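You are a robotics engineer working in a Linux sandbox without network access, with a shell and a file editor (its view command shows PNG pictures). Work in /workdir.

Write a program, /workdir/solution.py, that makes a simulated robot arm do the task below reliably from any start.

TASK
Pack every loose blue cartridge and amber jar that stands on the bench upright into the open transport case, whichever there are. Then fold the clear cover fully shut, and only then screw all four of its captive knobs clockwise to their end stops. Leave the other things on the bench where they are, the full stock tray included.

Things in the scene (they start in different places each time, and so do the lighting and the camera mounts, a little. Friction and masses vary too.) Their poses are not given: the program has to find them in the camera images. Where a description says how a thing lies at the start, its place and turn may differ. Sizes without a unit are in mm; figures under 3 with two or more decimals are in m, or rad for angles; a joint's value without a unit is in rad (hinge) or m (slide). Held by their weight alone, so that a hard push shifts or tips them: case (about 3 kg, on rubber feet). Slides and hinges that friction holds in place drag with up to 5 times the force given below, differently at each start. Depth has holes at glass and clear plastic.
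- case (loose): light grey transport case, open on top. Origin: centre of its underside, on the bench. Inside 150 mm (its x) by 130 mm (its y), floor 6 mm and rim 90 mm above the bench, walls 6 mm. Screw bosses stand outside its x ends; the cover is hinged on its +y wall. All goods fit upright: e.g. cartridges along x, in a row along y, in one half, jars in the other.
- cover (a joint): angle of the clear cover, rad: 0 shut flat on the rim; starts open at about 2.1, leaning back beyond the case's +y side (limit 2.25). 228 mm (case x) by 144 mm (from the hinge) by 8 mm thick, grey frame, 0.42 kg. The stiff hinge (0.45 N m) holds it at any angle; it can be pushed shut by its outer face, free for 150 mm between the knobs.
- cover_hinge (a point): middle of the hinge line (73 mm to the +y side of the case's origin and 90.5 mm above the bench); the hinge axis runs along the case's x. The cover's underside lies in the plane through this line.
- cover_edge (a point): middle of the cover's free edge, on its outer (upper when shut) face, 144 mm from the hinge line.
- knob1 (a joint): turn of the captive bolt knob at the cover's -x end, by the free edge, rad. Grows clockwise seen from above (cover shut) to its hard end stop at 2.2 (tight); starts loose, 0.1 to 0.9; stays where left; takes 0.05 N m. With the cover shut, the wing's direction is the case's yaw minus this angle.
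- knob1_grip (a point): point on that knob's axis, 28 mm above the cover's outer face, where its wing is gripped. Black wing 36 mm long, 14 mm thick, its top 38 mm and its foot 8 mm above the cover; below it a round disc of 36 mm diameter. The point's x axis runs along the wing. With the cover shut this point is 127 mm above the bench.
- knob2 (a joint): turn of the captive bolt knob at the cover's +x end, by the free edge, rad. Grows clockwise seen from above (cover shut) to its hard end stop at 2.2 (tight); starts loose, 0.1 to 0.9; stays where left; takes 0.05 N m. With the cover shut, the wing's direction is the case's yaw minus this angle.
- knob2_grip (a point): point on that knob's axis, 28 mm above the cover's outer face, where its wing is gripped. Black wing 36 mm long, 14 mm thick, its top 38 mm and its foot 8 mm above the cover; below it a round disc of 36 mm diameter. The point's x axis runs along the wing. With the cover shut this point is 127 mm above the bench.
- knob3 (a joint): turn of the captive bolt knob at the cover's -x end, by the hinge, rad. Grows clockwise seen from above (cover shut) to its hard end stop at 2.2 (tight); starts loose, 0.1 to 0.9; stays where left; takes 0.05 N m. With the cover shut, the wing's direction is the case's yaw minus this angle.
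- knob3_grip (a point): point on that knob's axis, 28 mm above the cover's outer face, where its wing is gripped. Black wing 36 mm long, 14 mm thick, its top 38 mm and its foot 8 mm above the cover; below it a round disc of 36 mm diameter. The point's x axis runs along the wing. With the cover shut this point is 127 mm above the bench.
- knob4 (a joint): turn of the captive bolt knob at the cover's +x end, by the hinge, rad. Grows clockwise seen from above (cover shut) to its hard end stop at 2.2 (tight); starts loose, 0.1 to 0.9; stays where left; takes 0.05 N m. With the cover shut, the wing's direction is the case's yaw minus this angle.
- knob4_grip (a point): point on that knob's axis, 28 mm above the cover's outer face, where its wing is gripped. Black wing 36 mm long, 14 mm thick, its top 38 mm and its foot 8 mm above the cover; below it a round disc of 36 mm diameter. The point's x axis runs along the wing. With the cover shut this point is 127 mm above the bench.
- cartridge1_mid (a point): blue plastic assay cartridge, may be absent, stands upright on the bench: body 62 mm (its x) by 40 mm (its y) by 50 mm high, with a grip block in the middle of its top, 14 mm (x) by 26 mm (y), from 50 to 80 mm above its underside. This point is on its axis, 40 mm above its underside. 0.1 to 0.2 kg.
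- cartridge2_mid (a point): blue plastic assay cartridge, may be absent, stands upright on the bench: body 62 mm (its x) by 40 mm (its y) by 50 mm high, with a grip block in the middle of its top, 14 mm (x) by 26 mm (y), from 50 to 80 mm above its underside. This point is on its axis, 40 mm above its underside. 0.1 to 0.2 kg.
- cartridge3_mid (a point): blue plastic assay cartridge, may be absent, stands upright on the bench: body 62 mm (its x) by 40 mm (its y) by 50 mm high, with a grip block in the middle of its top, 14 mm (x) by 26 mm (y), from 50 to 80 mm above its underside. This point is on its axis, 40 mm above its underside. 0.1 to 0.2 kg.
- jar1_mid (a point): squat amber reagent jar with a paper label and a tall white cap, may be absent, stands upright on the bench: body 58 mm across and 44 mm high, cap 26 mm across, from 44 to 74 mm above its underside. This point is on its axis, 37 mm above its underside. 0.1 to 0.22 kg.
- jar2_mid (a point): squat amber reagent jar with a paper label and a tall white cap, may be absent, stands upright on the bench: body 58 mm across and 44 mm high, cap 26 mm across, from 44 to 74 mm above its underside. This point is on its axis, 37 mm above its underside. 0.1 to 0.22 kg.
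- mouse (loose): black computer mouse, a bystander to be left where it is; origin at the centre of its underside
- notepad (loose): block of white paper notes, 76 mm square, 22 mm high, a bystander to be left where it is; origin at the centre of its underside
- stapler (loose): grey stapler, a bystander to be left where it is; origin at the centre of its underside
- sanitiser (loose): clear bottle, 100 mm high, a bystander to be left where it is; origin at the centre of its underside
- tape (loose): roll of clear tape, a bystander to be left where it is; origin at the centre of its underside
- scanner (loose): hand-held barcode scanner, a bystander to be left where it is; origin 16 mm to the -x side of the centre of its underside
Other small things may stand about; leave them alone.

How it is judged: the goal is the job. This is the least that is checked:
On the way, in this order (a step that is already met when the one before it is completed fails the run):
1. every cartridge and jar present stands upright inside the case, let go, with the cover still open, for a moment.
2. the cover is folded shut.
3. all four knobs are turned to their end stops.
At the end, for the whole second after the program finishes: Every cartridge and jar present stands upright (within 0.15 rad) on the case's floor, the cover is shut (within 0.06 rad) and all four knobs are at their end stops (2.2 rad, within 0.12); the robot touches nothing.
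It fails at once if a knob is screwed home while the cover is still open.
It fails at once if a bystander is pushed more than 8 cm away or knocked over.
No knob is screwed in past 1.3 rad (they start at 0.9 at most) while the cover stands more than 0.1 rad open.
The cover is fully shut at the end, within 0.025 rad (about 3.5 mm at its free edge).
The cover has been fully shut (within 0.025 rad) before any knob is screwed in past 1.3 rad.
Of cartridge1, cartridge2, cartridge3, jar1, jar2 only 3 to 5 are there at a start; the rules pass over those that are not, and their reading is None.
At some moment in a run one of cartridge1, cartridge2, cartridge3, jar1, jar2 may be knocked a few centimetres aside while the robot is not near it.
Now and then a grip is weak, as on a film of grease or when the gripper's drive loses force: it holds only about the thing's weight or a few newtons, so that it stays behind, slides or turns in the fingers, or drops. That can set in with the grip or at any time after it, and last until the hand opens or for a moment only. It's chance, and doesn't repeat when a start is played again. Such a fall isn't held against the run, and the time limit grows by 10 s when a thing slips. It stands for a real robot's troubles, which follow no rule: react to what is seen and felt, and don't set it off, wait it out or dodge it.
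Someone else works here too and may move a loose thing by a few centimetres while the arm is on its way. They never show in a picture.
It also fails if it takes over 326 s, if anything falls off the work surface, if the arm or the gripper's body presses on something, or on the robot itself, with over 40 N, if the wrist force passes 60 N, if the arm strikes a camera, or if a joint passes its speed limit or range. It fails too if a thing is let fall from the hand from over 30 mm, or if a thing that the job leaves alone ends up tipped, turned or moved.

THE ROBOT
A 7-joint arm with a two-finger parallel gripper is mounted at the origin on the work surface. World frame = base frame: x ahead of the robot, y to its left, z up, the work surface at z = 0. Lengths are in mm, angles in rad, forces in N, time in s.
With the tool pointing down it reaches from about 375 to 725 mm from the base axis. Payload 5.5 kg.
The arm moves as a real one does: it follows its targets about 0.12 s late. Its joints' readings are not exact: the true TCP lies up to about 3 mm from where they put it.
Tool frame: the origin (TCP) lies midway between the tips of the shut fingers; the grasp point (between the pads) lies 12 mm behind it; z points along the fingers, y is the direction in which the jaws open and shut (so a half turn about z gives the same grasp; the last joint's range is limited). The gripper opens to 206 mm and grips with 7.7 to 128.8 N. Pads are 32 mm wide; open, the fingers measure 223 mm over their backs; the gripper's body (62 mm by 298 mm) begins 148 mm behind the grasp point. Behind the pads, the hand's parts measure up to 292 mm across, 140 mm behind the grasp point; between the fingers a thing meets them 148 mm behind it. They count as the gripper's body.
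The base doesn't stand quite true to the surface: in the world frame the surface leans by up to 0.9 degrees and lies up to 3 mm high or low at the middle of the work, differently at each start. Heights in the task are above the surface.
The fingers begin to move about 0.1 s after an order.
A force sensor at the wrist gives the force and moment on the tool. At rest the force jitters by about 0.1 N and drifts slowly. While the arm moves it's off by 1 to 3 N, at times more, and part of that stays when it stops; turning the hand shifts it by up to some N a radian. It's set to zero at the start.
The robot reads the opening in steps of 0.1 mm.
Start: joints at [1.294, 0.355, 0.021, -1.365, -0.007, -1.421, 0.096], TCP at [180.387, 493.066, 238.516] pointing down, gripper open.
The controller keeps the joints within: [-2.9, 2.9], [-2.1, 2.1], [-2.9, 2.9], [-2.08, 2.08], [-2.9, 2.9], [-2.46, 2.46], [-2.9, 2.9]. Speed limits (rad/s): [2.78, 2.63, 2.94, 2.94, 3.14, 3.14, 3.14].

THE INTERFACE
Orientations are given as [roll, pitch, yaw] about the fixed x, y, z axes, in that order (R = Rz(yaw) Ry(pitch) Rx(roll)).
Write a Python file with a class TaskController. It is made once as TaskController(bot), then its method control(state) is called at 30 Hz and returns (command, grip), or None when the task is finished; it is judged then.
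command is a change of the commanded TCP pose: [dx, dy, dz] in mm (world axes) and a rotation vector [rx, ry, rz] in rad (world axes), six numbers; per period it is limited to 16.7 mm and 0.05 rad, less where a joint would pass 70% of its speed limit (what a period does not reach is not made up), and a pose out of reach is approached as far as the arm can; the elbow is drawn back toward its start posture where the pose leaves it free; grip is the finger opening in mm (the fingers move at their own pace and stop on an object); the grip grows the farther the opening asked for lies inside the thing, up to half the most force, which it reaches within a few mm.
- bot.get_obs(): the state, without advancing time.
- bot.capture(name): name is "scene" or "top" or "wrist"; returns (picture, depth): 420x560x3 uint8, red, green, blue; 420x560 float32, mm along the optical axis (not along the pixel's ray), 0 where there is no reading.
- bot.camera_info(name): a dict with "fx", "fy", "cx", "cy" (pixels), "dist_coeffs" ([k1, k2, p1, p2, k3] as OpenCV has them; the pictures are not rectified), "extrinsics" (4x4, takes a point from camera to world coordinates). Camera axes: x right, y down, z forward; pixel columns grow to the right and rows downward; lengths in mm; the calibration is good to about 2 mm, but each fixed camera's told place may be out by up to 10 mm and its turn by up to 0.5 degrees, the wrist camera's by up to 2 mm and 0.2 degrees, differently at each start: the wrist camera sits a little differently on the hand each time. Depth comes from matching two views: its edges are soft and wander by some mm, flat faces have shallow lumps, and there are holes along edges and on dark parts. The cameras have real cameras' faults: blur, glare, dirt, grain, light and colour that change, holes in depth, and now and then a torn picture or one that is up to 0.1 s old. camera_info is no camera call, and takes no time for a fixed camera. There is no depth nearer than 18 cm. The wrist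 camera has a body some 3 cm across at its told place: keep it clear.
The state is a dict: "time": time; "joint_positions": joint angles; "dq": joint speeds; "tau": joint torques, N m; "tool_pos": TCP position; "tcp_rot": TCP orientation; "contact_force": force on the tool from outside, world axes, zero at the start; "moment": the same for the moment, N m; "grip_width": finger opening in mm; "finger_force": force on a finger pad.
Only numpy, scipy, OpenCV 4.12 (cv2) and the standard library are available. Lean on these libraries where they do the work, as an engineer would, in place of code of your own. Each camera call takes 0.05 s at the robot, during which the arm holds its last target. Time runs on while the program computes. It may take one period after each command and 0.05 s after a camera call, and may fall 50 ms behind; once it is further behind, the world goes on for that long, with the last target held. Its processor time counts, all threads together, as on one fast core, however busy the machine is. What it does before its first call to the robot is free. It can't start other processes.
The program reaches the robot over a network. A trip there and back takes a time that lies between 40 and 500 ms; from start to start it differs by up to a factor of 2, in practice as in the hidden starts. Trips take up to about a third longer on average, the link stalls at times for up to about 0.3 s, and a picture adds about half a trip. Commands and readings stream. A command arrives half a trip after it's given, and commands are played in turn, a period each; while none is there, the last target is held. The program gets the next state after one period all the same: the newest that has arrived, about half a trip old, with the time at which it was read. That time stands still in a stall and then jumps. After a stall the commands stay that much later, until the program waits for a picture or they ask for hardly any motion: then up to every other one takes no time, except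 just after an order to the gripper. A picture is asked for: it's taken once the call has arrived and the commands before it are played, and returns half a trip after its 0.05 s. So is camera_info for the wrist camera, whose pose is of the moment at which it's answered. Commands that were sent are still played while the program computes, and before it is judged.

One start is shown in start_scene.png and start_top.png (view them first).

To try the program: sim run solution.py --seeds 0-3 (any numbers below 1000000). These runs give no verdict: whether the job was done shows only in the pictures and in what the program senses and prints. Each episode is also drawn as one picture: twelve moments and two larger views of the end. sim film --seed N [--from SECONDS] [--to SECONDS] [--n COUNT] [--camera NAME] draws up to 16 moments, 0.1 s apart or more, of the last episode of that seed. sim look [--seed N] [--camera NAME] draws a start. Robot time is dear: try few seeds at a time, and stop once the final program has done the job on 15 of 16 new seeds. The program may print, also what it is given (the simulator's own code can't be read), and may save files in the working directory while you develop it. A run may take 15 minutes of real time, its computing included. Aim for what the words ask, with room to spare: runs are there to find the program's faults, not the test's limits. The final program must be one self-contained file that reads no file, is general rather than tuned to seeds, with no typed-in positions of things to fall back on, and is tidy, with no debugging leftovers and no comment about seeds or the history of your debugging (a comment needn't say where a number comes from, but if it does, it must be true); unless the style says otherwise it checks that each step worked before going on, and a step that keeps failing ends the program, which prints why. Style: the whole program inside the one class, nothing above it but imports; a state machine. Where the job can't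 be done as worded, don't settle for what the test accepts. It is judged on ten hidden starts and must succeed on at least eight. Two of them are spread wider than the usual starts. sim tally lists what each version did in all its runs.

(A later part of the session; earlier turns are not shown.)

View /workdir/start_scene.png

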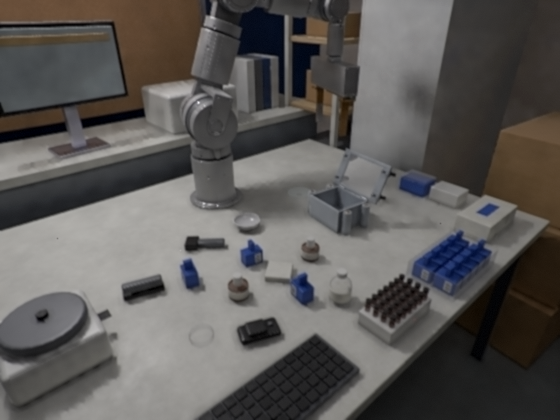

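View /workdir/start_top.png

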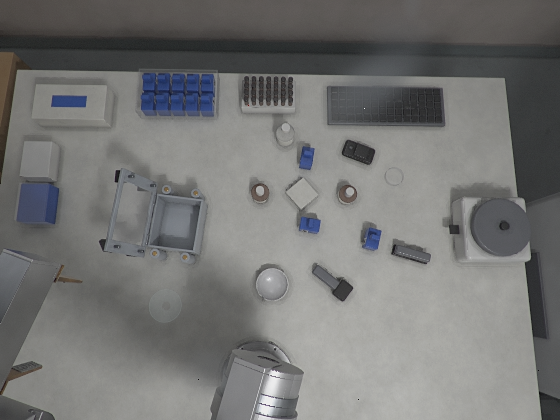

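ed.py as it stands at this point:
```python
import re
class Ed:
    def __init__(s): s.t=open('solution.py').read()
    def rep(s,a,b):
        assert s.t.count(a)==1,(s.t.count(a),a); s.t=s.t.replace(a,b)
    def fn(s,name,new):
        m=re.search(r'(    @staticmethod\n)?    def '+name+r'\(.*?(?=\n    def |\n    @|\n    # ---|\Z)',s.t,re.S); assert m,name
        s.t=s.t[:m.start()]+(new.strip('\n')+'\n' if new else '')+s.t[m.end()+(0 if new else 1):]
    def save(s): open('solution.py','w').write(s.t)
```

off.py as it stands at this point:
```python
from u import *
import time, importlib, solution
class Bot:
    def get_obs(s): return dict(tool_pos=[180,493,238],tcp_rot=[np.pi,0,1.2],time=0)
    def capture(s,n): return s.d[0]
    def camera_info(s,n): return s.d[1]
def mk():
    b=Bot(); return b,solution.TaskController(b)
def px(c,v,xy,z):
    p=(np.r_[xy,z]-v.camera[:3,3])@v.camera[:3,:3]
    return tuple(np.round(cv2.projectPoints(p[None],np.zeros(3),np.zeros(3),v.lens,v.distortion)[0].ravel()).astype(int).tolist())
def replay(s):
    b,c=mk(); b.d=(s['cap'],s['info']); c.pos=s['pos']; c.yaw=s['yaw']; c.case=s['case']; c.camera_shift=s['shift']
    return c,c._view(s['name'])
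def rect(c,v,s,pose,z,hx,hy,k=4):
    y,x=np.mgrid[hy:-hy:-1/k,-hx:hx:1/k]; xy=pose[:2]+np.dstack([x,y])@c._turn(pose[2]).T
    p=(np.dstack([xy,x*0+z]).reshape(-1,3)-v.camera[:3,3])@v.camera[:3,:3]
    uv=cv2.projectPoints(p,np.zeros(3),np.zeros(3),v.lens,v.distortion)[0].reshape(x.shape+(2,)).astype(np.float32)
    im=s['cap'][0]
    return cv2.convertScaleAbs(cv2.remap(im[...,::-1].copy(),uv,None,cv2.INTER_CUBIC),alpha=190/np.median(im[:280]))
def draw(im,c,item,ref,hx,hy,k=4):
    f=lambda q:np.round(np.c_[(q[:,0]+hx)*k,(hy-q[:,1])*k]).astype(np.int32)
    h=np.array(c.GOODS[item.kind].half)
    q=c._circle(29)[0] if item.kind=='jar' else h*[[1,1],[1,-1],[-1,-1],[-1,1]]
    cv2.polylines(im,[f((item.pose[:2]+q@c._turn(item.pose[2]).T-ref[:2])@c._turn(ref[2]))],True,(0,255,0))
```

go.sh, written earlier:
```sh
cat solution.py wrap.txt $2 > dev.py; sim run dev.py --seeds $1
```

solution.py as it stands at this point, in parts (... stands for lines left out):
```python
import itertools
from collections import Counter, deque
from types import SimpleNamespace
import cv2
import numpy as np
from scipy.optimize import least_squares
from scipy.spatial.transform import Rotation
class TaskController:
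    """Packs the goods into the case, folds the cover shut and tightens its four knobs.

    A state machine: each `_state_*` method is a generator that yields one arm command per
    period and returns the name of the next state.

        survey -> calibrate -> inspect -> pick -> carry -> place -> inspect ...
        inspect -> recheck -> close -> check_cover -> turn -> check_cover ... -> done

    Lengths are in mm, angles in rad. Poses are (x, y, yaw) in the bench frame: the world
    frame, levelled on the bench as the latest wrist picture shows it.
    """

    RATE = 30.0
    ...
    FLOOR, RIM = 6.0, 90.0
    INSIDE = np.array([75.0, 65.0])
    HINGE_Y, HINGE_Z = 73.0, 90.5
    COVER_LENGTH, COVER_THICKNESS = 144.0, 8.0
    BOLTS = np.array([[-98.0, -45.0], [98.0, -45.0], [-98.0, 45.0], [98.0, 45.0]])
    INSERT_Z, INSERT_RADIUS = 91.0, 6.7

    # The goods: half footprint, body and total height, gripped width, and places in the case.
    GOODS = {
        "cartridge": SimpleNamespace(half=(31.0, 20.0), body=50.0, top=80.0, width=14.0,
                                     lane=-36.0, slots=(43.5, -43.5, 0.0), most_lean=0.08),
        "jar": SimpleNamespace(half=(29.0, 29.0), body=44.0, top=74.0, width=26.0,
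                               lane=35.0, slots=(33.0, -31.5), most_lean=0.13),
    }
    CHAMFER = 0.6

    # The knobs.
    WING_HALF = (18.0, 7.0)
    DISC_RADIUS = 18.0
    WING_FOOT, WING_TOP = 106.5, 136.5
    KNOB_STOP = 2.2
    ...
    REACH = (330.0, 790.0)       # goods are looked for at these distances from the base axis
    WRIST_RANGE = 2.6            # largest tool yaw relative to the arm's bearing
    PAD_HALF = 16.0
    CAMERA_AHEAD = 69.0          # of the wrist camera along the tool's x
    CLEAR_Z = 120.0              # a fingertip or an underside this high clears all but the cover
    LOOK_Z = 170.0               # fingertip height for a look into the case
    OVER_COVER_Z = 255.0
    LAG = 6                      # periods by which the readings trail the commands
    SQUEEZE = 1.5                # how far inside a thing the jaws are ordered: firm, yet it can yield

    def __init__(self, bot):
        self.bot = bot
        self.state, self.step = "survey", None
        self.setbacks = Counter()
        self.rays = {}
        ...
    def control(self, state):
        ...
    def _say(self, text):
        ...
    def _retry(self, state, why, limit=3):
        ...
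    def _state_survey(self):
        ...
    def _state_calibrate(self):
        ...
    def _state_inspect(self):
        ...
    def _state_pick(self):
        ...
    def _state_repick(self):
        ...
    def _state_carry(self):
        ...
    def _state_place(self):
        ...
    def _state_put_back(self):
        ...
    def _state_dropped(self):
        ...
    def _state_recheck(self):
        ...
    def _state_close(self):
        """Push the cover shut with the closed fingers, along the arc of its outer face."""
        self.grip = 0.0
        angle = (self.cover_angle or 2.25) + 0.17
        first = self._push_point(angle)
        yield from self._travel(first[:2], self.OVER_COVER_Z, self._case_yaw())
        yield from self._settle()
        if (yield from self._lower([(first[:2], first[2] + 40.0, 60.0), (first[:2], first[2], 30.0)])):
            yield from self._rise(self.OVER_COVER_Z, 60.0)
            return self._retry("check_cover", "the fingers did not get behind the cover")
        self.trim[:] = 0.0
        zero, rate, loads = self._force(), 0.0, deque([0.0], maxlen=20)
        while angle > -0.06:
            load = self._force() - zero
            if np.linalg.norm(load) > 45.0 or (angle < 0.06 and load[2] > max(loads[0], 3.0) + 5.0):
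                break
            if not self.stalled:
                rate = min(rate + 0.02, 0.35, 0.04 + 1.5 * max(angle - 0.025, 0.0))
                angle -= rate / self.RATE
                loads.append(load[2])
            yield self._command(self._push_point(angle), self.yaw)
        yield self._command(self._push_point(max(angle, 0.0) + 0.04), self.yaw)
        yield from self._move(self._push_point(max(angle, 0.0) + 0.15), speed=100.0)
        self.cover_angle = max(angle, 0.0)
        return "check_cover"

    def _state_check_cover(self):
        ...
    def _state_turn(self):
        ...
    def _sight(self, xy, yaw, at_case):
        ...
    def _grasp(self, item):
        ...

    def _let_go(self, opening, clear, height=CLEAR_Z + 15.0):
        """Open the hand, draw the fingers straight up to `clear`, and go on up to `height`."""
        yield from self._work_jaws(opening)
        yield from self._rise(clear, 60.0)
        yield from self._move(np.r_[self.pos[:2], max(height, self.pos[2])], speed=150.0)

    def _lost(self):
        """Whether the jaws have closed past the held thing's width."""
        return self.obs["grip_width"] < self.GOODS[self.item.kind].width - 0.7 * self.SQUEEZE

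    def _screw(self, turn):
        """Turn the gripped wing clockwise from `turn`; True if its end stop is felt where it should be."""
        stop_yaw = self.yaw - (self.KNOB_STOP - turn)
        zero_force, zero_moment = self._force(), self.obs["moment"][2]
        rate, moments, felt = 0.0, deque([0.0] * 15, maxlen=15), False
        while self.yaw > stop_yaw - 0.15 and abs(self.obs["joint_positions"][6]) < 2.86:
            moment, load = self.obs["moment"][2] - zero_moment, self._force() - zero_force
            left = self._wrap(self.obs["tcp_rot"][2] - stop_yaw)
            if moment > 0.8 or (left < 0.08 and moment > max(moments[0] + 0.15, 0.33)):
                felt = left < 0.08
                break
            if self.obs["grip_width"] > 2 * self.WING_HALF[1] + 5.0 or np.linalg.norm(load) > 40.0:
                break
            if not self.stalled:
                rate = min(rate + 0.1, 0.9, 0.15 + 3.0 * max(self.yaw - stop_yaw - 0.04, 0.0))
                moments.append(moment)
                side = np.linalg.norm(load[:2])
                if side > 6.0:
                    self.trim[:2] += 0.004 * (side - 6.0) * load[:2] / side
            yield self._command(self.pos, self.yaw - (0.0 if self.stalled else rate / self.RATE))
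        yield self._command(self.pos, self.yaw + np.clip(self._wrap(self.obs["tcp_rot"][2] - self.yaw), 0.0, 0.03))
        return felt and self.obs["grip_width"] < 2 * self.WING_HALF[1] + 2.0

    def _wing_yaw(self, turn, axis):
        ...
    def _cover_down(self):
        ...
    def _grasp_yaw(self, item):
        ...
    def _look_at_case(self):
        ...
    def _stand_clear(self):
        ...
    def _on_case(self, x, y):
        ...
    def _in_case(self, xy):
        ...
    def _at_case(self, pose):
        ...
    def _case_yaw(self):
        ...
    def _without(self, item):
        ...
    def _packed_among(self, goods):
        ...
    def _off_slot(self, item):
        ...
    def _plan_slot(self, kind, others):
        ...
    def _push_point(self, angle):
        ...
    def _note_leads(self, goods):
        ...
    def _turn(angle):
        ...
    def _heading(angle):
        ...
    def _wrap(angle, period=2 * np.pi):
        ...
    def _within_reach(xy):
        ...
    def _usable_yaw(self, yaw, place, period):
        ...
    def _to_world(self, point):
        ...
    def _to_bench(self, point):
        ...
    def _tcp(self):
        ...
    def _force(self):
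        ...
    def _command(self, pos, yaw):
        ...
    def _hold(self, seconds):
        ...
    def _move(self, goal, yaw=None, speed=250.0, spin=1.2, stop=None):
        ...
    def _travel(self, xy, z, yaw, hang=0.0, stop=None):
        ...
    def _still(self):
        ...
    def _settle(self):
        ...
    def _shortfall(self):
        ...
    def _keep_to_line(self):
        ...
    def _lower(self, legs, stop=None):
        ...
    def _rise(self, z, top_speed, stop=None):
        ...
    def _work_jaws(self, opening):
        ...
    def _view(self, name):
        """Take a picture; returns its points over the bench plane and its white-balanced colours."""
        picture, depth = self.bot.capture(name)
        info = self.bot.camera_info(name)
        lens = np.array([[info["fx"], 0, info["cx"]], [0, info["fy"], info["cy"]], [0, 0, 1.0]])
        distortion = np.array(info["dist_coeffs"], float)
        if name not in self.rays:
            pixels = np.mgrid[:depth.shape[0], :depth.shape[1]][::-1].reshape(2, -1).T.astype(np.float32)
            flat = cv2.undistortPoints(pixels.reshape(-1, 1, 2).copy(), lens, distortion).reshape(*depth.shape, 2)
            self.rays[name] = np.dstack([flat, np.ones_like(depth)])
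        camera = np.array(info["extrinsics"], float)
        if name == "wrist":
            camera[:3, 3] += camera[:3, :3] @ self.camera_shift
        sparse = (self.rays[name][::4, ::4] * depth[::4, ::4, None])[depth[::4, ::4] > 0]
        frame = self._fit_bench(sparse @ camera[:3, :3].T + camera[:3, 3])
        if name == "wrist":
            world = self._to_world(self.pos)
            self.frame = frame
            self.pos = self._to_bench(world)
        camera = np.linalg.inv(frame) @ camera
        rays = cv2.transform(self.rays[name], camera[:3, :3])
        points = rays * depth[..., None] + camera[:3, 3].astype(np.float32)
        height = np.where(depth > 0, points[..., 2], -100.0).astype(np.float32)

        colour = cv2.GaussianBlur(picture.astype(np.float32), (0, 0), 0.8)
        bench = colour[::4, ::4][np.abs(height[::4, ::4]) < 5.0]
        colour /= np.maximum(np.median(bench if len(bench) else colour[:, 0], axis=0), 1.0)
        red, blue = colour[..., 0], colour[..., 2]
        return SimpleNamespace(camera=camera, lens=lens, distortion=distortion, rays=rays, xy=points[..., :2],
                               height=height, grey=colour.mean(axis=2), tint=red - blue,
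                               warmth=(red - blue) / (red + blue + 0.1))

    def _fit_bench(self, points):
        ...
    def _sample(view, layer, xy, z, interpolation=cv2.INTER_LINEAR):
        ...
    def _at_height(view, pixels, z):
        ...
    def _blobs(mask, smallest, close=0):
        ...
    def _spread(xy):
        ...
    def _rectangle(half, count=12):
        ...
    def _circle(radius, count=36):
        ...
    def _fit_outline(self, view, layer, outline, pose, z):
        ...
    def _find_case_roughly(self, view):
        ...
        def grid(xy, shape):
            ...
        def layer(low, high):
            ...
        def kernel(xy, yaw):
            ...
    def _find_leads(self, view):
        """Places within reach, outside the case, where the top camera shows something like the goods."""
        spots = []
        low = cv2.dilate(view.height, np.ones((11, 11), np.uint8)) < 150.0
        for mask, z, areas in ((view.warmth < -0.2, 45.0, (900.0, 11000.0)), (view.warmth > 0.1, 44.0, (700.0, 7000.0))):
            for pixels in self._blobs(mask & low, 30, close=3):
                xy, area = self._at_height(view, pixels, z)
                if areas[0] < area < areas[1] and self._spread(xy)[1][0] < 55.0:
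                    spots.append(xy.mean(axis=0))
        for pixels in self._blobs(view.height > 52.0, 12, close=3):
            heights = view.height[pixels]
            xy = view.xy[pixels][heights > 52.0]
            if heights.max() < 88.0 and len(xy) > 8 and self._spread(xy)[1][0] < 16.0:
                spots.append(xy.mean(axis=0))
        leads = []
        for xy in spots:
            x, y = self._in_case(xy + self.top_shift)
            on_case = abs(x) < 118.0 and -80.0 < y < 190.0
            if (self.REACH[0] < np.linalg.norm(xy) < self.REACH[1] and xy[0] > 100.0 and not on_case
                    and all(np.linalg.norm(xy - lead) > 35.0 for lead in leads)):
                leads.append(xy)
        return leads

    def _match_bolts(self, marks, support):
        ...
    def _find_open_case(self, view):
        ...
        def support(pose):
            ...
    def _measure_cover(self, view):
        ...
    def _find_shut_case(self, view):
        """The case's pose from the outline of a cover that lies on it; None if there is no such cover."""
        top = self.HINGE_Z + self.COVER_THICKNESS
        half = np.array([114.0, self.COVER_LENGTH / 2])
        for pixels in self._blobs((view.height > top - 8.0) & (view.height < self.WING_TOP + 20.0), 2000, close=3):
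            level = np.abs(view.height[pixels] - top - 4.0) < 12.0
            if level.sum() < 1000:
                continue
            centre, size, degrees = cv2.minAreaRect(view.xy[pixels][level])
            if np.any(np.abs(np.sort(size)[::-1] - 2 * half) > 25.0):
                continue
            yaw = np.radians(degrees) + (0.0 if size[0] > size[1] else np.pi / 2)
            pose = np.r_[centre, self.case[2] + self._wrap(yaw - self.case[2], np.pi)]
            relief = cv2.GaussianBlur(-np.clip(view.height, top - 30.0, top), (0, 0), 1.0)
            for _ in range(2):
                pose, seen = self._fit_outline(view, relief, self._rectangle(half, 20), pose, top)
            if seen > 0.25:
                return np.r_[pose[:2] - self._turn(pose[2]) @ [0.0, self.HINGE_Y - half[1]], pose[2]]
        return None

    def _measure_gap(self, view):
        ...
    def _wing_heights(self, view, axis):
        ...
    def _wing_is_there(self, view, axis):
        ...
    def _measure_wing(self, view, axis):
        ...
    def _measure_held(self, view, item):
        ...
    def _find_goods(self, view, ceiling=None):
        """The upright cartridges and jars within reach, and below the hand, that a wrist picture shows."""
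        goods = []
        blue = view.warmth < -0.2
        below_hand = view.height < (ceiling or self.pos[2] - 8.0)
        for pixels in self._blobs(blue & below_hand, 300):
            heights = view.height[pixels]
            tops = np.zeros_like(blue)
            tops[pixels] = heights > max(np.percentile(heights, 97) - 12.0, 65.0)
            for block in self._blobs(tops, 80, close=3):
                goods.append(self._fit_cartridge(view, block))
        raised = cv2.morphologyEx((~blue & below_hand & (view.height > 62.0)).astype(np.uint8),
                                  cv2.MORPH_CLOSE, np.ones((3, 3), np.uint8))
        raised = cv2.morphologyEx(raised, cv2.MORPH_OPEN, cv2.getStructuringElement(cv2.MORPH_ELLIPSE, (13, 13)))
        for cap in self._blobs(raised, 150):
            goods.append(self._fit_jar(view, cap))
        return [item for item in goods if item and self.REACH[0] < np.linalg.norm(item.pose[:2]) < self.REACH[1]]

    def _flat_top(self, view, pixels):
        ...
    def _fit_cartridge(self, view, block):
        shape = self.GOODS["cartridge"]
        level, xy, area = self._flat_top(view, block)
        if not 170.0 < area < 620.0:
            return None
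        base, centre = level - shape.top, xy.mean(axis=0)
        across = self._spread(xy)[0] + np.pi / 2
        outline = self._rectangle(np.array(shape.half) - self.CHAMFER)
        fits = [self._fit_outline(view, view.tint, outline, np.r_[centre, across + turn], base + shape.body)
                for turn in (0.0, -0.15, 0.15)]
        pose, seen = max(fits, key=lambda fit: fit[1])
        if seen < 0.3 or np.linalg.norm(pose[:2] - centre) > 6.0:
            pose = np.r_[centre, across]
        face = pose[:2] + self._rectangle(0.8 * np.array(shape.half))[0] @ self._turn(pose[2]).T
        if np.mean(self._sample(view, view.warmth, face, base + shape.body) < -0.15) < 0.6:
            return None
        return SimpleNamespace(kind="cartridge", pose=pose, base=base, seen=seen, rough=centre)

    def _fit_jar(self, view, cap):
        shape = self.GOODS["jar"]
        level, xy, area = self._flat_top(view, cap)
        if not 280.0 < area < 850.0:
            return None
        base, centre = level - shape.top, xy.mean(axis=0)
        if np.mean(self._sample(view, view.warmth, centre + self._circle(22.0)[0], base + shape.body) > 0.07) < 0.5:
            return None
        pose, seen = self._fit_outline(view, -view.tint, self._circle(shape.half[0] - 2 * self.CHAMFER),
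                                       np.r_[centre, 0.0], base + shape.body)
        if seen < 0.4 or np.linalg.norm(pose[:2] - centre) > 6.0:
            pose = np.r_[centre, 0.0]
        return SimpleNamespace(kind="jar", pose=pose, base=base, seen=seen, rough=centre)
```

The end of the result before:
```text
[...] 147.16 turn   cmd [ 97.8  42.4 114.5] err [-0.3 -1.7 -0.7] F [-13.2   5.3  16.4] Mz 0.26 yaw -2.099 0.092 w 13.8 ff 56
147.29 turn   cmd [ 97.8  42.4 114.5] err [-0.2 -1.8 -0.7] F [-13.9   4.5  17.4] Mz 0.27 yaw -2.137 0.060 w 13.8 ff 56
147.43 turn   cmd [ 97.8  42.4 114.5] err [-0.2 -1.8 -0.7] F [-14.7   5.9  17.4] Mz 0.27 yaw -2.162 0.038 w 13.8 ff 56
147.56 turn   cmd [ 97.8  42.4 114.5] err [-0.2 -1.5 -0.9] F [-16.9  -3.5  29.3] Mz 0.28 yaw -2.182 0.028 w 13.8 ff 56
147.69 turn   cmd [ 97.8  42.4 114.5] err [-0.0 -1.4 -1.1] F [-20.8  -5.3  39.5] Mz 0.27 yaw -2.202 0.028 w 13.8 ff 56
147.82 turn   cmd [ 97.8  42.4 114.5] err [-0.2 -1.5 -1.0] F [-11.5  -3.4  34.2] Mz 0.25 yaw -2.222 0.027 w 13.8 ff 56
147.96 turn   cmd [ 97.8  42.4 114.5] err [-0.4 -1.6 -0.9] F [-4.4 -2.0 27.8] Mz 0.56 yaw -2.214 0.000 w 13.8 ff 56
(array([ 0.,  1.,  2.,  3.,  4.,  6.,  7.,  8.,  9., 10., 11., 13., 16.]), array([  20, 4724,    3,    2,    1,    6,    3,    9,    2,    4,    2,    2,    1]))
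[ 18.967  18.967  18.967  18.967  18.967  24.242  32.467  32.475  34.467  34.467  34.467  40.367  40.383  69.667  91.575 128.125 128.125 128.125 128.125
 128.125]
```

```bash
cd /workdir; cat > e2.py <<'E'
from ed import Ed
e=Ed()
e.rep("SQUEEZE = 1.5                # how far inside a thing the jaws are ordered: firm, yet it can yield",
      "SQUEEZE = 0.55               # jaws ordered this far inside a thing: it slides before the wrist is overloaded")
e.fn('_lost','''
    def _lost(self):
        """Whether the jaws have closed past the held thing's width, on nothing."""
        return self.obs["finger_force"] < 1.0 and self.obs["grip_width"] < self.grip + 0.5 * self.SQUEEZE
''')
e.rep("if moment > 0.8 or (left < 0.08 and moment > max(moments[0] + 0.15, 0.33)):\n                felt = left < 0.08","if moment > 0.8 or (left < 0.05 and moment > max(moments[0], 0.1) + 0.12):\n                felt = left < 0.08")
e.rep("rate = min(rate + 0.1, 0.9, 0.15 + 3.0 * max(self.yaw - stop_yaw - 0.04, 0.0))","rate = min(rate + 0.1, 0.9, 0.09 + 3.5 * max(self.yaw - stop_yaw - 0.02, 0.0))")
e.rep("while self.yaw > stop_yaw - 0.15","while self.yaw > stop_yaw - 0.1")
e.rep('''                side = np.linalg.norm(load[:2])
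                if side > 6.0:
                    self.trim[:2] += 0.004 * (side - 6.0) * load[:2] / side
''','''                self.trim += [0.004, 0.004, 0.001] * (load - np.clip(load, -5.0, 5.0))
''')
e.rep('''            level = np.abs(view.height[pixels] - top - 4.0) < 12.0
            if level.sum() < 1000:
                continue
            centre, size, degrees = cv2.minAreaRect(view.xy[pixels][level])
''','''            level = flat[pixels] > 0
            if level.sum() < 1000:
                continue
            centre, size, degrees = cv2.minAreaRect(view.xy[pixels][level])
''')
e.rep('''        for pixels in self._blobs((view.height > top - 8.0)''','''        flat = cv2.medianBlur((np.abs(view.height - top - 4.0) < 10.0).astype(np.uint8), 7)
        for pixels in self._blobs((view.height > top - 8.0)''')
e.rep("if np.any(np.abs(np.sort(size)[::-1] - 2 * half) > 25.0):","if np.any(np.abs(np.sort(size)[::-1] - 2 * half - [0.0, 4.0]) > 10.0):")
e.rep('''        if np.mean(self._sample(view, view.warmth, centre + self._circle(22.0)[0], base + shape.body) > 0.07) < 0.5:
            return None
''','''        shoulder = centre + self._circle(22.0)[0]
        glass = np.mean(self._sample(view, view.height, shoulder, base + shape.body, cv2.INTER_NEAREST) < -50.0)
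        amber = np.nan_to_num(self._sample(view, view.warmth, shoulder, base + shape.body)) - np.median(view.warmth[cap])
        self.dbg = (round(float(base)), round(glass, 2), round(float(np.median(amber)), 3))
        if glass < 0.5 or np.median(amber) < (0.015 if base < 12.0 else 0.04):
            return None
''')
e.rep("        blue = view.warmth < -0.2\n","        blue = view.warmth < view.blue\n")
e.rep("base + shape.body) < -0.15) < 0.6","base + shape.body) < 0.8 * view.blue) < 0.6")
e.rep("(view.warmth < -0.2, 45.0","(view.warmth < -0.15, 45.0")
e.rep('''        return SimpleNamespace(camera=camera, lens=lens, distortion=distortion, rays=rays, xy=points[..., :2],
                               height=height, grey=colour.mean(axis=2), tint=red - blue,
                               warmth=(red - blue) / (red + blue + 0.1))
''','''        warmth = (red - blue) / (red + blue + 0.1)
        return SimpleNamespace(camera=camera, lens=lens, distortion=distortion, rays=rays, xy=points[..., :2],
                               height=height, grey=colour.mean(axis=2), tint=red - blue, warmth=warmth,
                               blue=np.clip(0.45 * np.percentile(warmth[::2, ::2], 0.3), -0.22, -0.1))
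''')
e.save()
E
python3 e2.py; cat > a10.py <<'E'
from off import *
import sys
for f in sorted(glob.glob('data/run_*')):
  L,S=pickle.load(open(f,'rb'))
  print(f,sorted(set((round(l[1]['grip_width'],2)) for l in L if l[0]=='carry')))
  for s in S:
    if s['name']!='wrist':continue
    c,v=replay(s)
    if s['state']=='check_cover': print(c._find_shut_case(v)); continue
    if s['state']=='turn': continue
    D=[];old=c._fit_jar
    def fj(v,cap):
        c.dbg=None;r=old(v,cap)
        if c.dbg: D.append(c.dbg+(bool(r),r and round(float(r.seen),1)))
        return r
    c._fit_jar=fj
    G=c._find_goods(v); print(round(s['t']),s['state'],round(float(v.blue),2),sum(g.kind=='cartridge' for g in G),str(D).replace('np.float64',''))
E
python3 a10.py
```

```text
data/run_19989_475_300.pkl [13.82, 24.99]
4 calibrate -0.11 0 [(88, (0.42), -0.001, False, None), (85, (0.36), 0.011, False, None), (16, (0.47), -0.001, False, None), (16, (0.08), 0.007, False, None)]
8 calibrate -0.1 0 [(16, (0.11), -0.004, False, None), (20, (0.31), 0.015, False, None), (49, (0.25), -0.01, False, None)]
12 inspect -0.12 0 [(64, (0.5), -0.01, False, None), (63, (0.44), 0.007, False, None), (16, (0.06), 0.005, False, None)]
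15 pick -0.18 1 [(26, (1.0), -0.006, False, None), (0, (1.0), 0.129, True, 0.9)]
28 carry -0.11 0 [(16, (0.42), 0.001, False, None), (16, (0.39), 0.019, False, None)]
37 inspect -0.1 0 [(54, (0.44), -0.009, False, None), (28, (0.39), 0.004, False, None), (6, (1.0), 0.149, True, 0.8)]
41 pick -0.17 1 []
54 carry -0.18 0 [(21, (0.53), 0.003, False, None), (16, (0.22), 0.007, False, None), (6, (1.0), 0.151, True, 0.7)]
63 inspect -0.16 1 [(54, (0.47), -0.01, False, None), (52, (0.33), 0.025, False, None), (6, (1.0), 0.171, True, 0.8)]
67 pick -0.17 1 [(0, (1.0), 0.147, True, 1.0)]
80 carry -0.16 1 [(67, (0.5), -0.002, False, None), (21, (0.5), 0.007, False, None), (17, (0.28), 0.001, False, None), (6, (1.0), 0.176, True, 0.9), (16, (0.31), 0.007, False, None)]
88 inspect -0.16 1 [(52, (0.47), -0.012, False, None), (51, (0.36), 0.022, False, None), (16, (0.33), -0.004, False, None), (6, (1.0), 0.173, True, 0.8), (7, (1.0), 0.114, True, 0.8)]
92 pick -0.16 1 []
105 carry -0.18 1 [(73, (0.47), 0.001, False, None), (73, (0.47), 0.008, False, None), (20, (0.5), -0.0, False, None), (16, (0.22), 0.001, False, None), (6, (1.0), 0.169, True, 0.7), (6, (0.94), 0.114, True, 0.7), (17, (0.53), -0.013, False, None)]
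115 inspect -0.18 2 [(54, (0.47), -0.01, False, None), (52, (0.33), 0.024, False, None), (6, (1.0), 0.168, True, 0.7), (7, (1.0), 0.113, True, 0.7), (16, (0.03), 0.002, False, None)]
121 pick -0.14 0 []
121 pick -0.14 0 []
125 inspect -0.18 2 [(52, (0.5), -0.008, False, None), (52, (0.33), 0.022, False, None), (6, (1.0), 0.169, True, 0.7), (7, (1.0), 0.113, True, 0.6), (16, (0.08), 0.002, False, None)]
[480.807 282.014   0.22 ]
[481.607 282.751   0.224]
data/run_20497_550_40.pkl [13.82, 13.96]
5 calibrate -0.1 0 [(84, (0.36), 0.005, False, None), (84, (0.44), 0.005, False, None), (21, (0.36), -0.003, False, None), (16, (0.06), 0.003, False, None), (16, (0.06), 0.003, False, None)]
9 calibrate -0.15 1 [(16, (0.14), 0.008, False, None), (19, (0.25), 0.018, False, None), (47, (0.28), 0.016, False, None)]
13 inspect -0.1 0 [(52, (0.47), 0.01, False, None), (51, (0.31), 0.013, False, None), (20, (0.28), -0.004, False, None), (16, (0.06), 0.004, False, None), (16, (0.06), 0.005, False, None)]
15 pick -0.16 2 [(26, (0.75), 0.005, False, None)]
22 carry -0.15 0 [(72, (0.42), 0.011, False, None), (21, (0.47), 0.007, False, None), (17, (0.25), 0.004, False, None)]
31 inspect -0.13 1 [(50, (0.33), 0.013, False, None), (17, (0.22), -0.007, False, None), (16, (0.11), 0.007, False, None), (16, (0.08), 0.007, False, None)]
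33 pick -0.16 1 [(17, (0.31), -0.001, False, None)]
42 carry -0.15 1 [(67, (0.39), 0.014, False, None), (73, (0.42), 0.009, False, None), (17, (0.25), -0.001, False, None), (17, (0.58), -0.008, False, None)]
52 inspect -0.16 2 [(52, (0.44), 0.01, False, None), (51, (0.42), 0.013, False, None), (20, (0.31), -0.005, False, None), (16, (0.06), 0.007, False, None), (16, (0.08), 0.004, False, None)]
55 pick -0.15 1 [(26, (0.67), 0.001, False, None), (0, (0.81), 0.106, True, 0.7)]
65 carry -0.15 1 [(71, (0.47), 0.01, False, None), (21, (0.44), 0.001, False, None), (17, (0.17), 0.001, False, None)]
75 inspect -0.16 3 [(51, (0.47), 0.011, False, None), (51, (0.39), 0.011, False, None), (17, (0.14), -0.007, False, None), (16, (0.08), 0.006, False, None), (16, (0.11), 0.005, False, None)]
78 pick -0.1 0 [(0, (1.0), 0.049, True, 0.9)]
78 pick -0.1 0 [(0, (1.0), 0.05, True, 1.0)]
80 inspect -0.16 3 [(50, (0.36), 0.012, False, None), (16, (0.06), 0.002, False, None)]
86 pick -0.1 0 [(26, (0.78), 0.001, False, None), (0, (1.0), 0.059, True, 1.0)]
86 pick -0.1 0 [(26, (0.78), 0.0, False, None), (0, (1.0), 0.059, True, 0.9)]
89 inspect -0.16 3 [(51, (0.31), 0.013, False, None), (16, (0.03), 0.005, False, None), (16, (0.06), 0.002, False, None)]
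95 inspect -0.16 3 [(51, (0.44), 0.01, False, None), (51, (0.39), 0.014, False, None), (16, (0.17), 0.006, False, None), (16, (0.11), 0.003, False, None)]
[540.604  31.94   -0.203]
[540.662  34.291  -0.209]
[540.25   30.745  -0.223]
```

```bash
cd /workdir; cat > e3.py <<'E'
from ed import Ed
e=Ed()
e.rep("        self.dbg = (round(float(base)), round(glass, 2), round(float(np.median(amber)), 3))\n","")
e.rep("if glass < 0.5 or","if glass < 0.62 or")
e.rep("top=74.0, width=26.0","top=74.0, width=25.1")
e.rep("gripped width, and","gripped width (across the cap's flats), and")
e.rep("    # The goods: half footprint, body and total height, gripped width (across the cap's flats), and places in the case.","    # The goods: half footprint, body and total height, width between the jaws (a cap has flats),\n    # places in the case, and the lean in the hand at which one still fits its place.")
e.save()
E
python3 e3.py; python3 - <<'E'
s=open('wrap.txt').read()
s=s.replace("'Mz',","'ff',sorted(set(round(l[1]['finger_force']) for l in s.log if l[0]=='carry')),'Mz',")
open('wrap.txt','w').write(s)
E
time sh go.sh 2-5
```

```text
seed 2: ran (171.14 s, 2.31 s of it while the program computed)
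  peaks (forces smoothed over 0.04 s; joint_speed as a share of its limit): {'wrist_N': 36.54, 'joint_speed': 0.39}; upsets: ['cartridge1 was moved 19 mm at 13.6 s', 'jar1 knocked at 61.7 s']
  printed:
    0.0 calibrate;    shift [-0.27 -1.61 -0.31] [-9.35 -5.57]
    8.8 inspect;    packed [] case [541.66  32.61  -0.21] cov 2.1
    12.7 pick; 20.4 carry; 22.1 place; 29.9 inspect;    packed [('c', [-34.5, 40.9], 0.01, 6.2, 0.67)] case [541.27  32.72  -0.21] cov 2.1
    31.1 pick; 39.3 carry; 41.8 place; 50.1 inspect;    packed [('c', [-35.0, 41.2], 0.04, 6.3, 0.62), ('c', [-34.0, -43.2], 0.0, 6.3, 0.75)] case [541.2   32.22  -0.21] cov 2.1
    51.8 pick; 61.7 carry; 64.8 place; 73.6 inspect;    packed [('c', [-34.4, 42.5], -0.04, 6.1, 0.6), ('c', [-34.5, 0.4], 0.0, 6.2, 0.92), ('c', [-34.1, -43.3], 0.0, 6.3, 0.77)] case [540.93  33.18  -0.21] cov 2.1
    74.9 pick; 83.8 carry; 86.5 place; 95.1 inspect;    packed [('c', [-34.5, 42.3], -0.01, 6.3, 0.42), ('c', [-34.9, 0.6], -0.0, 6.1, 0.92), ('c', [-34.1, -43.0], -0.0, 6.4, 0.6), ('j', [35.0, 32.1], 0, 6.7, 0.92)] case [541.34  32.78  -0.21] cov 2.1
    96.3 recheck; 99.1 inspect;    packed [('c', [-34.5, 42.0], -0.03, 6.1, 0.52), ('c', [-34.6, 0.7], -0.0, 6.3, 0.85), ('c', [-34.2, -42.9], 0.0, 6.4, 0.69), ('j', [35.1, 32.2], 0, 6.7, 0.92)] case [541.32  32.7   -0.21] cov 2.09
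    102.2 close; 116.4 check_cover;    wings [0.71 0.18 0.16 0.29] gap -0.0006 [540.81  33.3   -0.21]
    117.5 turn; 164.7 check_cover; [169.0 s] done: 4 things packed, cover shut, all knobs at their stops
       wings [2.23 2.23 2.22 2.15] gap -0.0 [540.42  31.55  -0.22]
    169.0 done; 
     peaks {'calibrate': 3, 'inspect': 4, 'pick': 37, 'carry': 4, 'place': 22, 'recheck': 4, 'close': 20, 'check_cover': 3, 'turn': 39, 'done': 1} ff [20, 34] Mz 0.63 q7 2.58
     data/run_20975_550_40.pkl
seed 3: ran (155.67 s, 1.62 s of it while the program computed)
  peaks (forces smoothed over 0.04 s; joint_speed as a share of its limit): {'wrist_N': 47.12, 'joint_speed': 0.41}; upsets: ['case was moved 25 mm at 2.6 s', 'jar1 knocked at 54.4 s']
  printed:
    0.0 calibrate;    shift [ 0.57 -0.34 -0.07] [0. 0.]
    8.9 inspect;    packed [] case [556.32 135.76   0.04] cov 1.97
    12.9 pick; 21.0 carry; 23.5 place; 31.1 inspect;    packed [('c', [-35.2, 41.5], -0.01, 6.2, 0.75)] case [555.77 135.84   0.04] cov 1.97
    32.4 pick; 41.2 carry; 44.6 place; 53.5 inspect;    packed [('c', [-35.4, 41.8], -0.0, 6.1, 0.73), ('j', [33.0, 36.4], 0, 6.4, 0.75)] case [555.83 135.89   0.04] cov 1.96
    54.7 pick; 64.1 carry; 67.2 place; 75.8 inspect;    packed [('c', [-35.5, 41.7], -0.02, 6.1, 0.75), ('c', [-34.2, -42.4], -0.01, 6.4, 0.96), ('j', [33.2, 36.2], 0, 6.3, 0.72)] case [555.76 136.1    0.04] cov 1.96
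    77.4 recheck; 80.1 inspect;    packed [('c', [-35.4, 42.0], -0.0, 6.1, 0.62), ('c', [-34.4, -42.4], -0.01, 6.2, 0.96), ('j', [33.4, 36.1], 0, 6.3, 0.78)] case [555.82 135.89   0.04] cov 1.97
    83.1 close; 97.6 check_cover;    wings [0.4  0.51 0.23 0.64] gap 0.001 [555.31 135.77   0.04]
    98.7 turn; 149.2 check_cover; [153.6 s] done: 3 things packed, cover shut, all knobs at their stops
       wings [2.21 2.22 2.19 2.15] gap 0.0002 [555.47 135.13   0.04]
    153.6 done; 
     peaks {'calibrate': 3, 'inspect': 4, 'pick': 37, 'carry': 4, 'place': 21, 'recheck': 4, 'close': 21, 'check_cover': 3, 'turn': 49, 'done': 0} ff [20, 34] Mz 0.97 q7 2.59
     data/run_20959_570_110.pkl
seed 4: ran (164.93 s, 1.75 s of it while the program computed)
  peaks (forces smoothed over 0.04 s; joint_speed as a share of its limit): {'wrist_N': 35.94, 'joint_speed': 0.41}
  printed:
    0.0 calibrate;    shift [0.18 0.15 0.03] [ 2.8 -4.9]
    9.5 inspect;    packed [] case [578.04  64.76  -0.21] cov None
    13.4 pick; 21.4 carry; 23.1 place; 31.2 inspect;    packed [('j', [35.1, 33.1], 0, 5.9, 0.72)] case [577.73  64.94  -0.21] cov 2.09
    32.4 pick; 41.9 carry; 44.7 place; 53.8 inspect;    packed [('c', [-35.1, 42.0], 0.01, 5.9, 0.85), ('j', [35.0, 32.9], 0, 5.9, 0.81)] case [577.65  64.99  -0.21] cov 2.09
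    55.3 pick; 64.9 carry; 67.3 place; 75.9 inspect;    packed [('c', [-34.9, 42.1], -0.0, 5.8, 0.77), ('c', [-34.6, -41.9], -0.01, 5.5, 0.73), ('j', [35.1, 32.9], 0, 5.8, 0.69)] case [577.4   65.2   -0.21] cov 2.09
    77.3 pick; 80.8 inspect;    packed [('c', [-35.1, 42.1], 0.02, 5.8, 0.83), ('c', [-34.5, -41.7], -0.01, 5.6, 0.73), ('j', [35.0, 32.9], 0, 5.9, 0.75)] case [577.63  65.    -0.21] cov 2.09
    84.0 recheck; 86.8 inspect;    packed [('c', [-35.1, 41.8], 0.01, 5.8, 0.81), ('c', [-34.8, -41.6], -0.03, 5.6, 0.71), ('j', [35.0, 32.9], 0, 5.9, 0.83)] case [577.64  64.99  -0.21] cov 2.09
    89.9 close; 104.5 check_cover;    wings [0.34 0.73 0.26 0.8 ] gap 0.001 [577.53  65.93  -0.21]
    105.6 turn; 151.5 check_cover; [153.3 s] the cover is not shut; trying again
       wings [0.34 0.73 0.26 0.8 ] gap 0.3986 [577.53  65.93  -0.21]
    153.3 close; 161.3 check_cover; [163.0 s] done: 3 things packed, cover shut, all knobs at their stops
       wings [2.25 2.26 2.26 2.16] gap 0.0002 [577.71  65.61  -0.21]
    163.0 done; 
     peaks {'calibrate': 5, 'inspect': 5, 'pick': 31, 'carry': 4, 'place': 25, 'recheck': 3, 'close': 20, 'check_cover': 3, 'turn': 37, 'done': 1} ff [20, 34] Mz 0.72 q7 2.41
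     data/run_20964_575_70.pkl
seed 5: ran (179.42 s, 1.52 s of it while the program computed)
  peaks (forces smoothed over 0.04 s; joint_speed as a share of its limit): {'wrist_N': 43.63, 'joint_speed': 0.42}; upsets: ['jar2 knocked at 61.9 s']
  printed:
    0.0 calibrate;    shift [-0.44  1.32  0.25] [-1.19  0.92]
    9.4 inspect;    packed [] case [545.11  71.83  -0.11] cov 1.96
    13.4 pick; 21.3 carry; 22.9 place; 30.8 inspect;    packed [('j', [34.8, 33.3], 0, 6.2, 0.75)] case [544.57  72.09  -0.11] cov 1.95
    32.0 pick; 39.7 carry; 41.3 place; 49.8 inspect;    packed [('j', [34.7, 33.5], 0, 6.2, 0.81), ('j', [35.8, -32.0], 0, 6.4, 0.58)] case [544.58  71.93  -0.11] cov 1.96
    51.2 pick; 60.9 carry; 63.8 place; 73.0 inspect;    packed [('c', [-34.4, 42.1], 0.0, 5.9, 0.58), ('j', [34.8, 33.4], 0, 6.3, 0.78), ('j', [43.9, -35.8], 0, 6.2, 0.78)] case [544.62  72.57  -0.11] cov 1.96
    74.4 pick; 84.8 carry; 88.1 place; 97.0 inspect;    packed [('c', [-34.7, 42.0], -0.0, 6.2, 0.73), ('c', [-34.5, -41.9], 0.02, 6.1, 0.9), ('j', [34.6, 33.4], 0, 6.2, 0.81), ('j', [43.9, -35.9], 0, 6.2, 0.75)] case [544.47  72.29  -0.11] cov 1.96
    98.6 recheck; 101.4 inspect;    packed [('c', [-34.5, 42.2], -0.0, 6.1, 0.65), ('c', [-34.7, -41.7], 0.02, 5.9, 0.83), ('j', [34.9, 33.4], 0, 6.3, 0.72), ('j', [43.9, -35.7], 0, 6.3, 0.78)] case [544.58  71.96  -0.11] cov 1.96
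    104.5 close; 118.5 check_cover;    wings [0.37 0.38 0.18 0.11] gap 0.0002 [544.45  72.2   -0.11]
    119.6 turn; 173.2 check_cover; [177.5 s] done: 4 things packed, cover shut, all knobs at their stops
       wings [2.26 2.2  2.26 2.13] gap 0.0007 [544.33  70.38  -0.1 ]
    177.5 done; 
     peaks {'calibrate': 4, 'inspect': 4, 'pick': 20, 'carry': 6, 'place': 22, 'recheck': 4, 'close': 20, 'check_cover': 4, 'turn': 45, 'done': 1} ff [20, 34] Mz 0.61 q7 2.58
     data/run_20997_545_70.pkl
seed 2 drawn, picture: /workdir/pics/film_19_2.png
seed 3 drawn, picture: /workdir/pics/film_19_3.png
seed 4 drawn, picture: /workdir/pics/film_19_4.png
seed 5 drawn, picture: /workdir/pics/film_19_5.png
4 run

real	4m42.124s
user	0m0.040s
sys	0m0.021s
```

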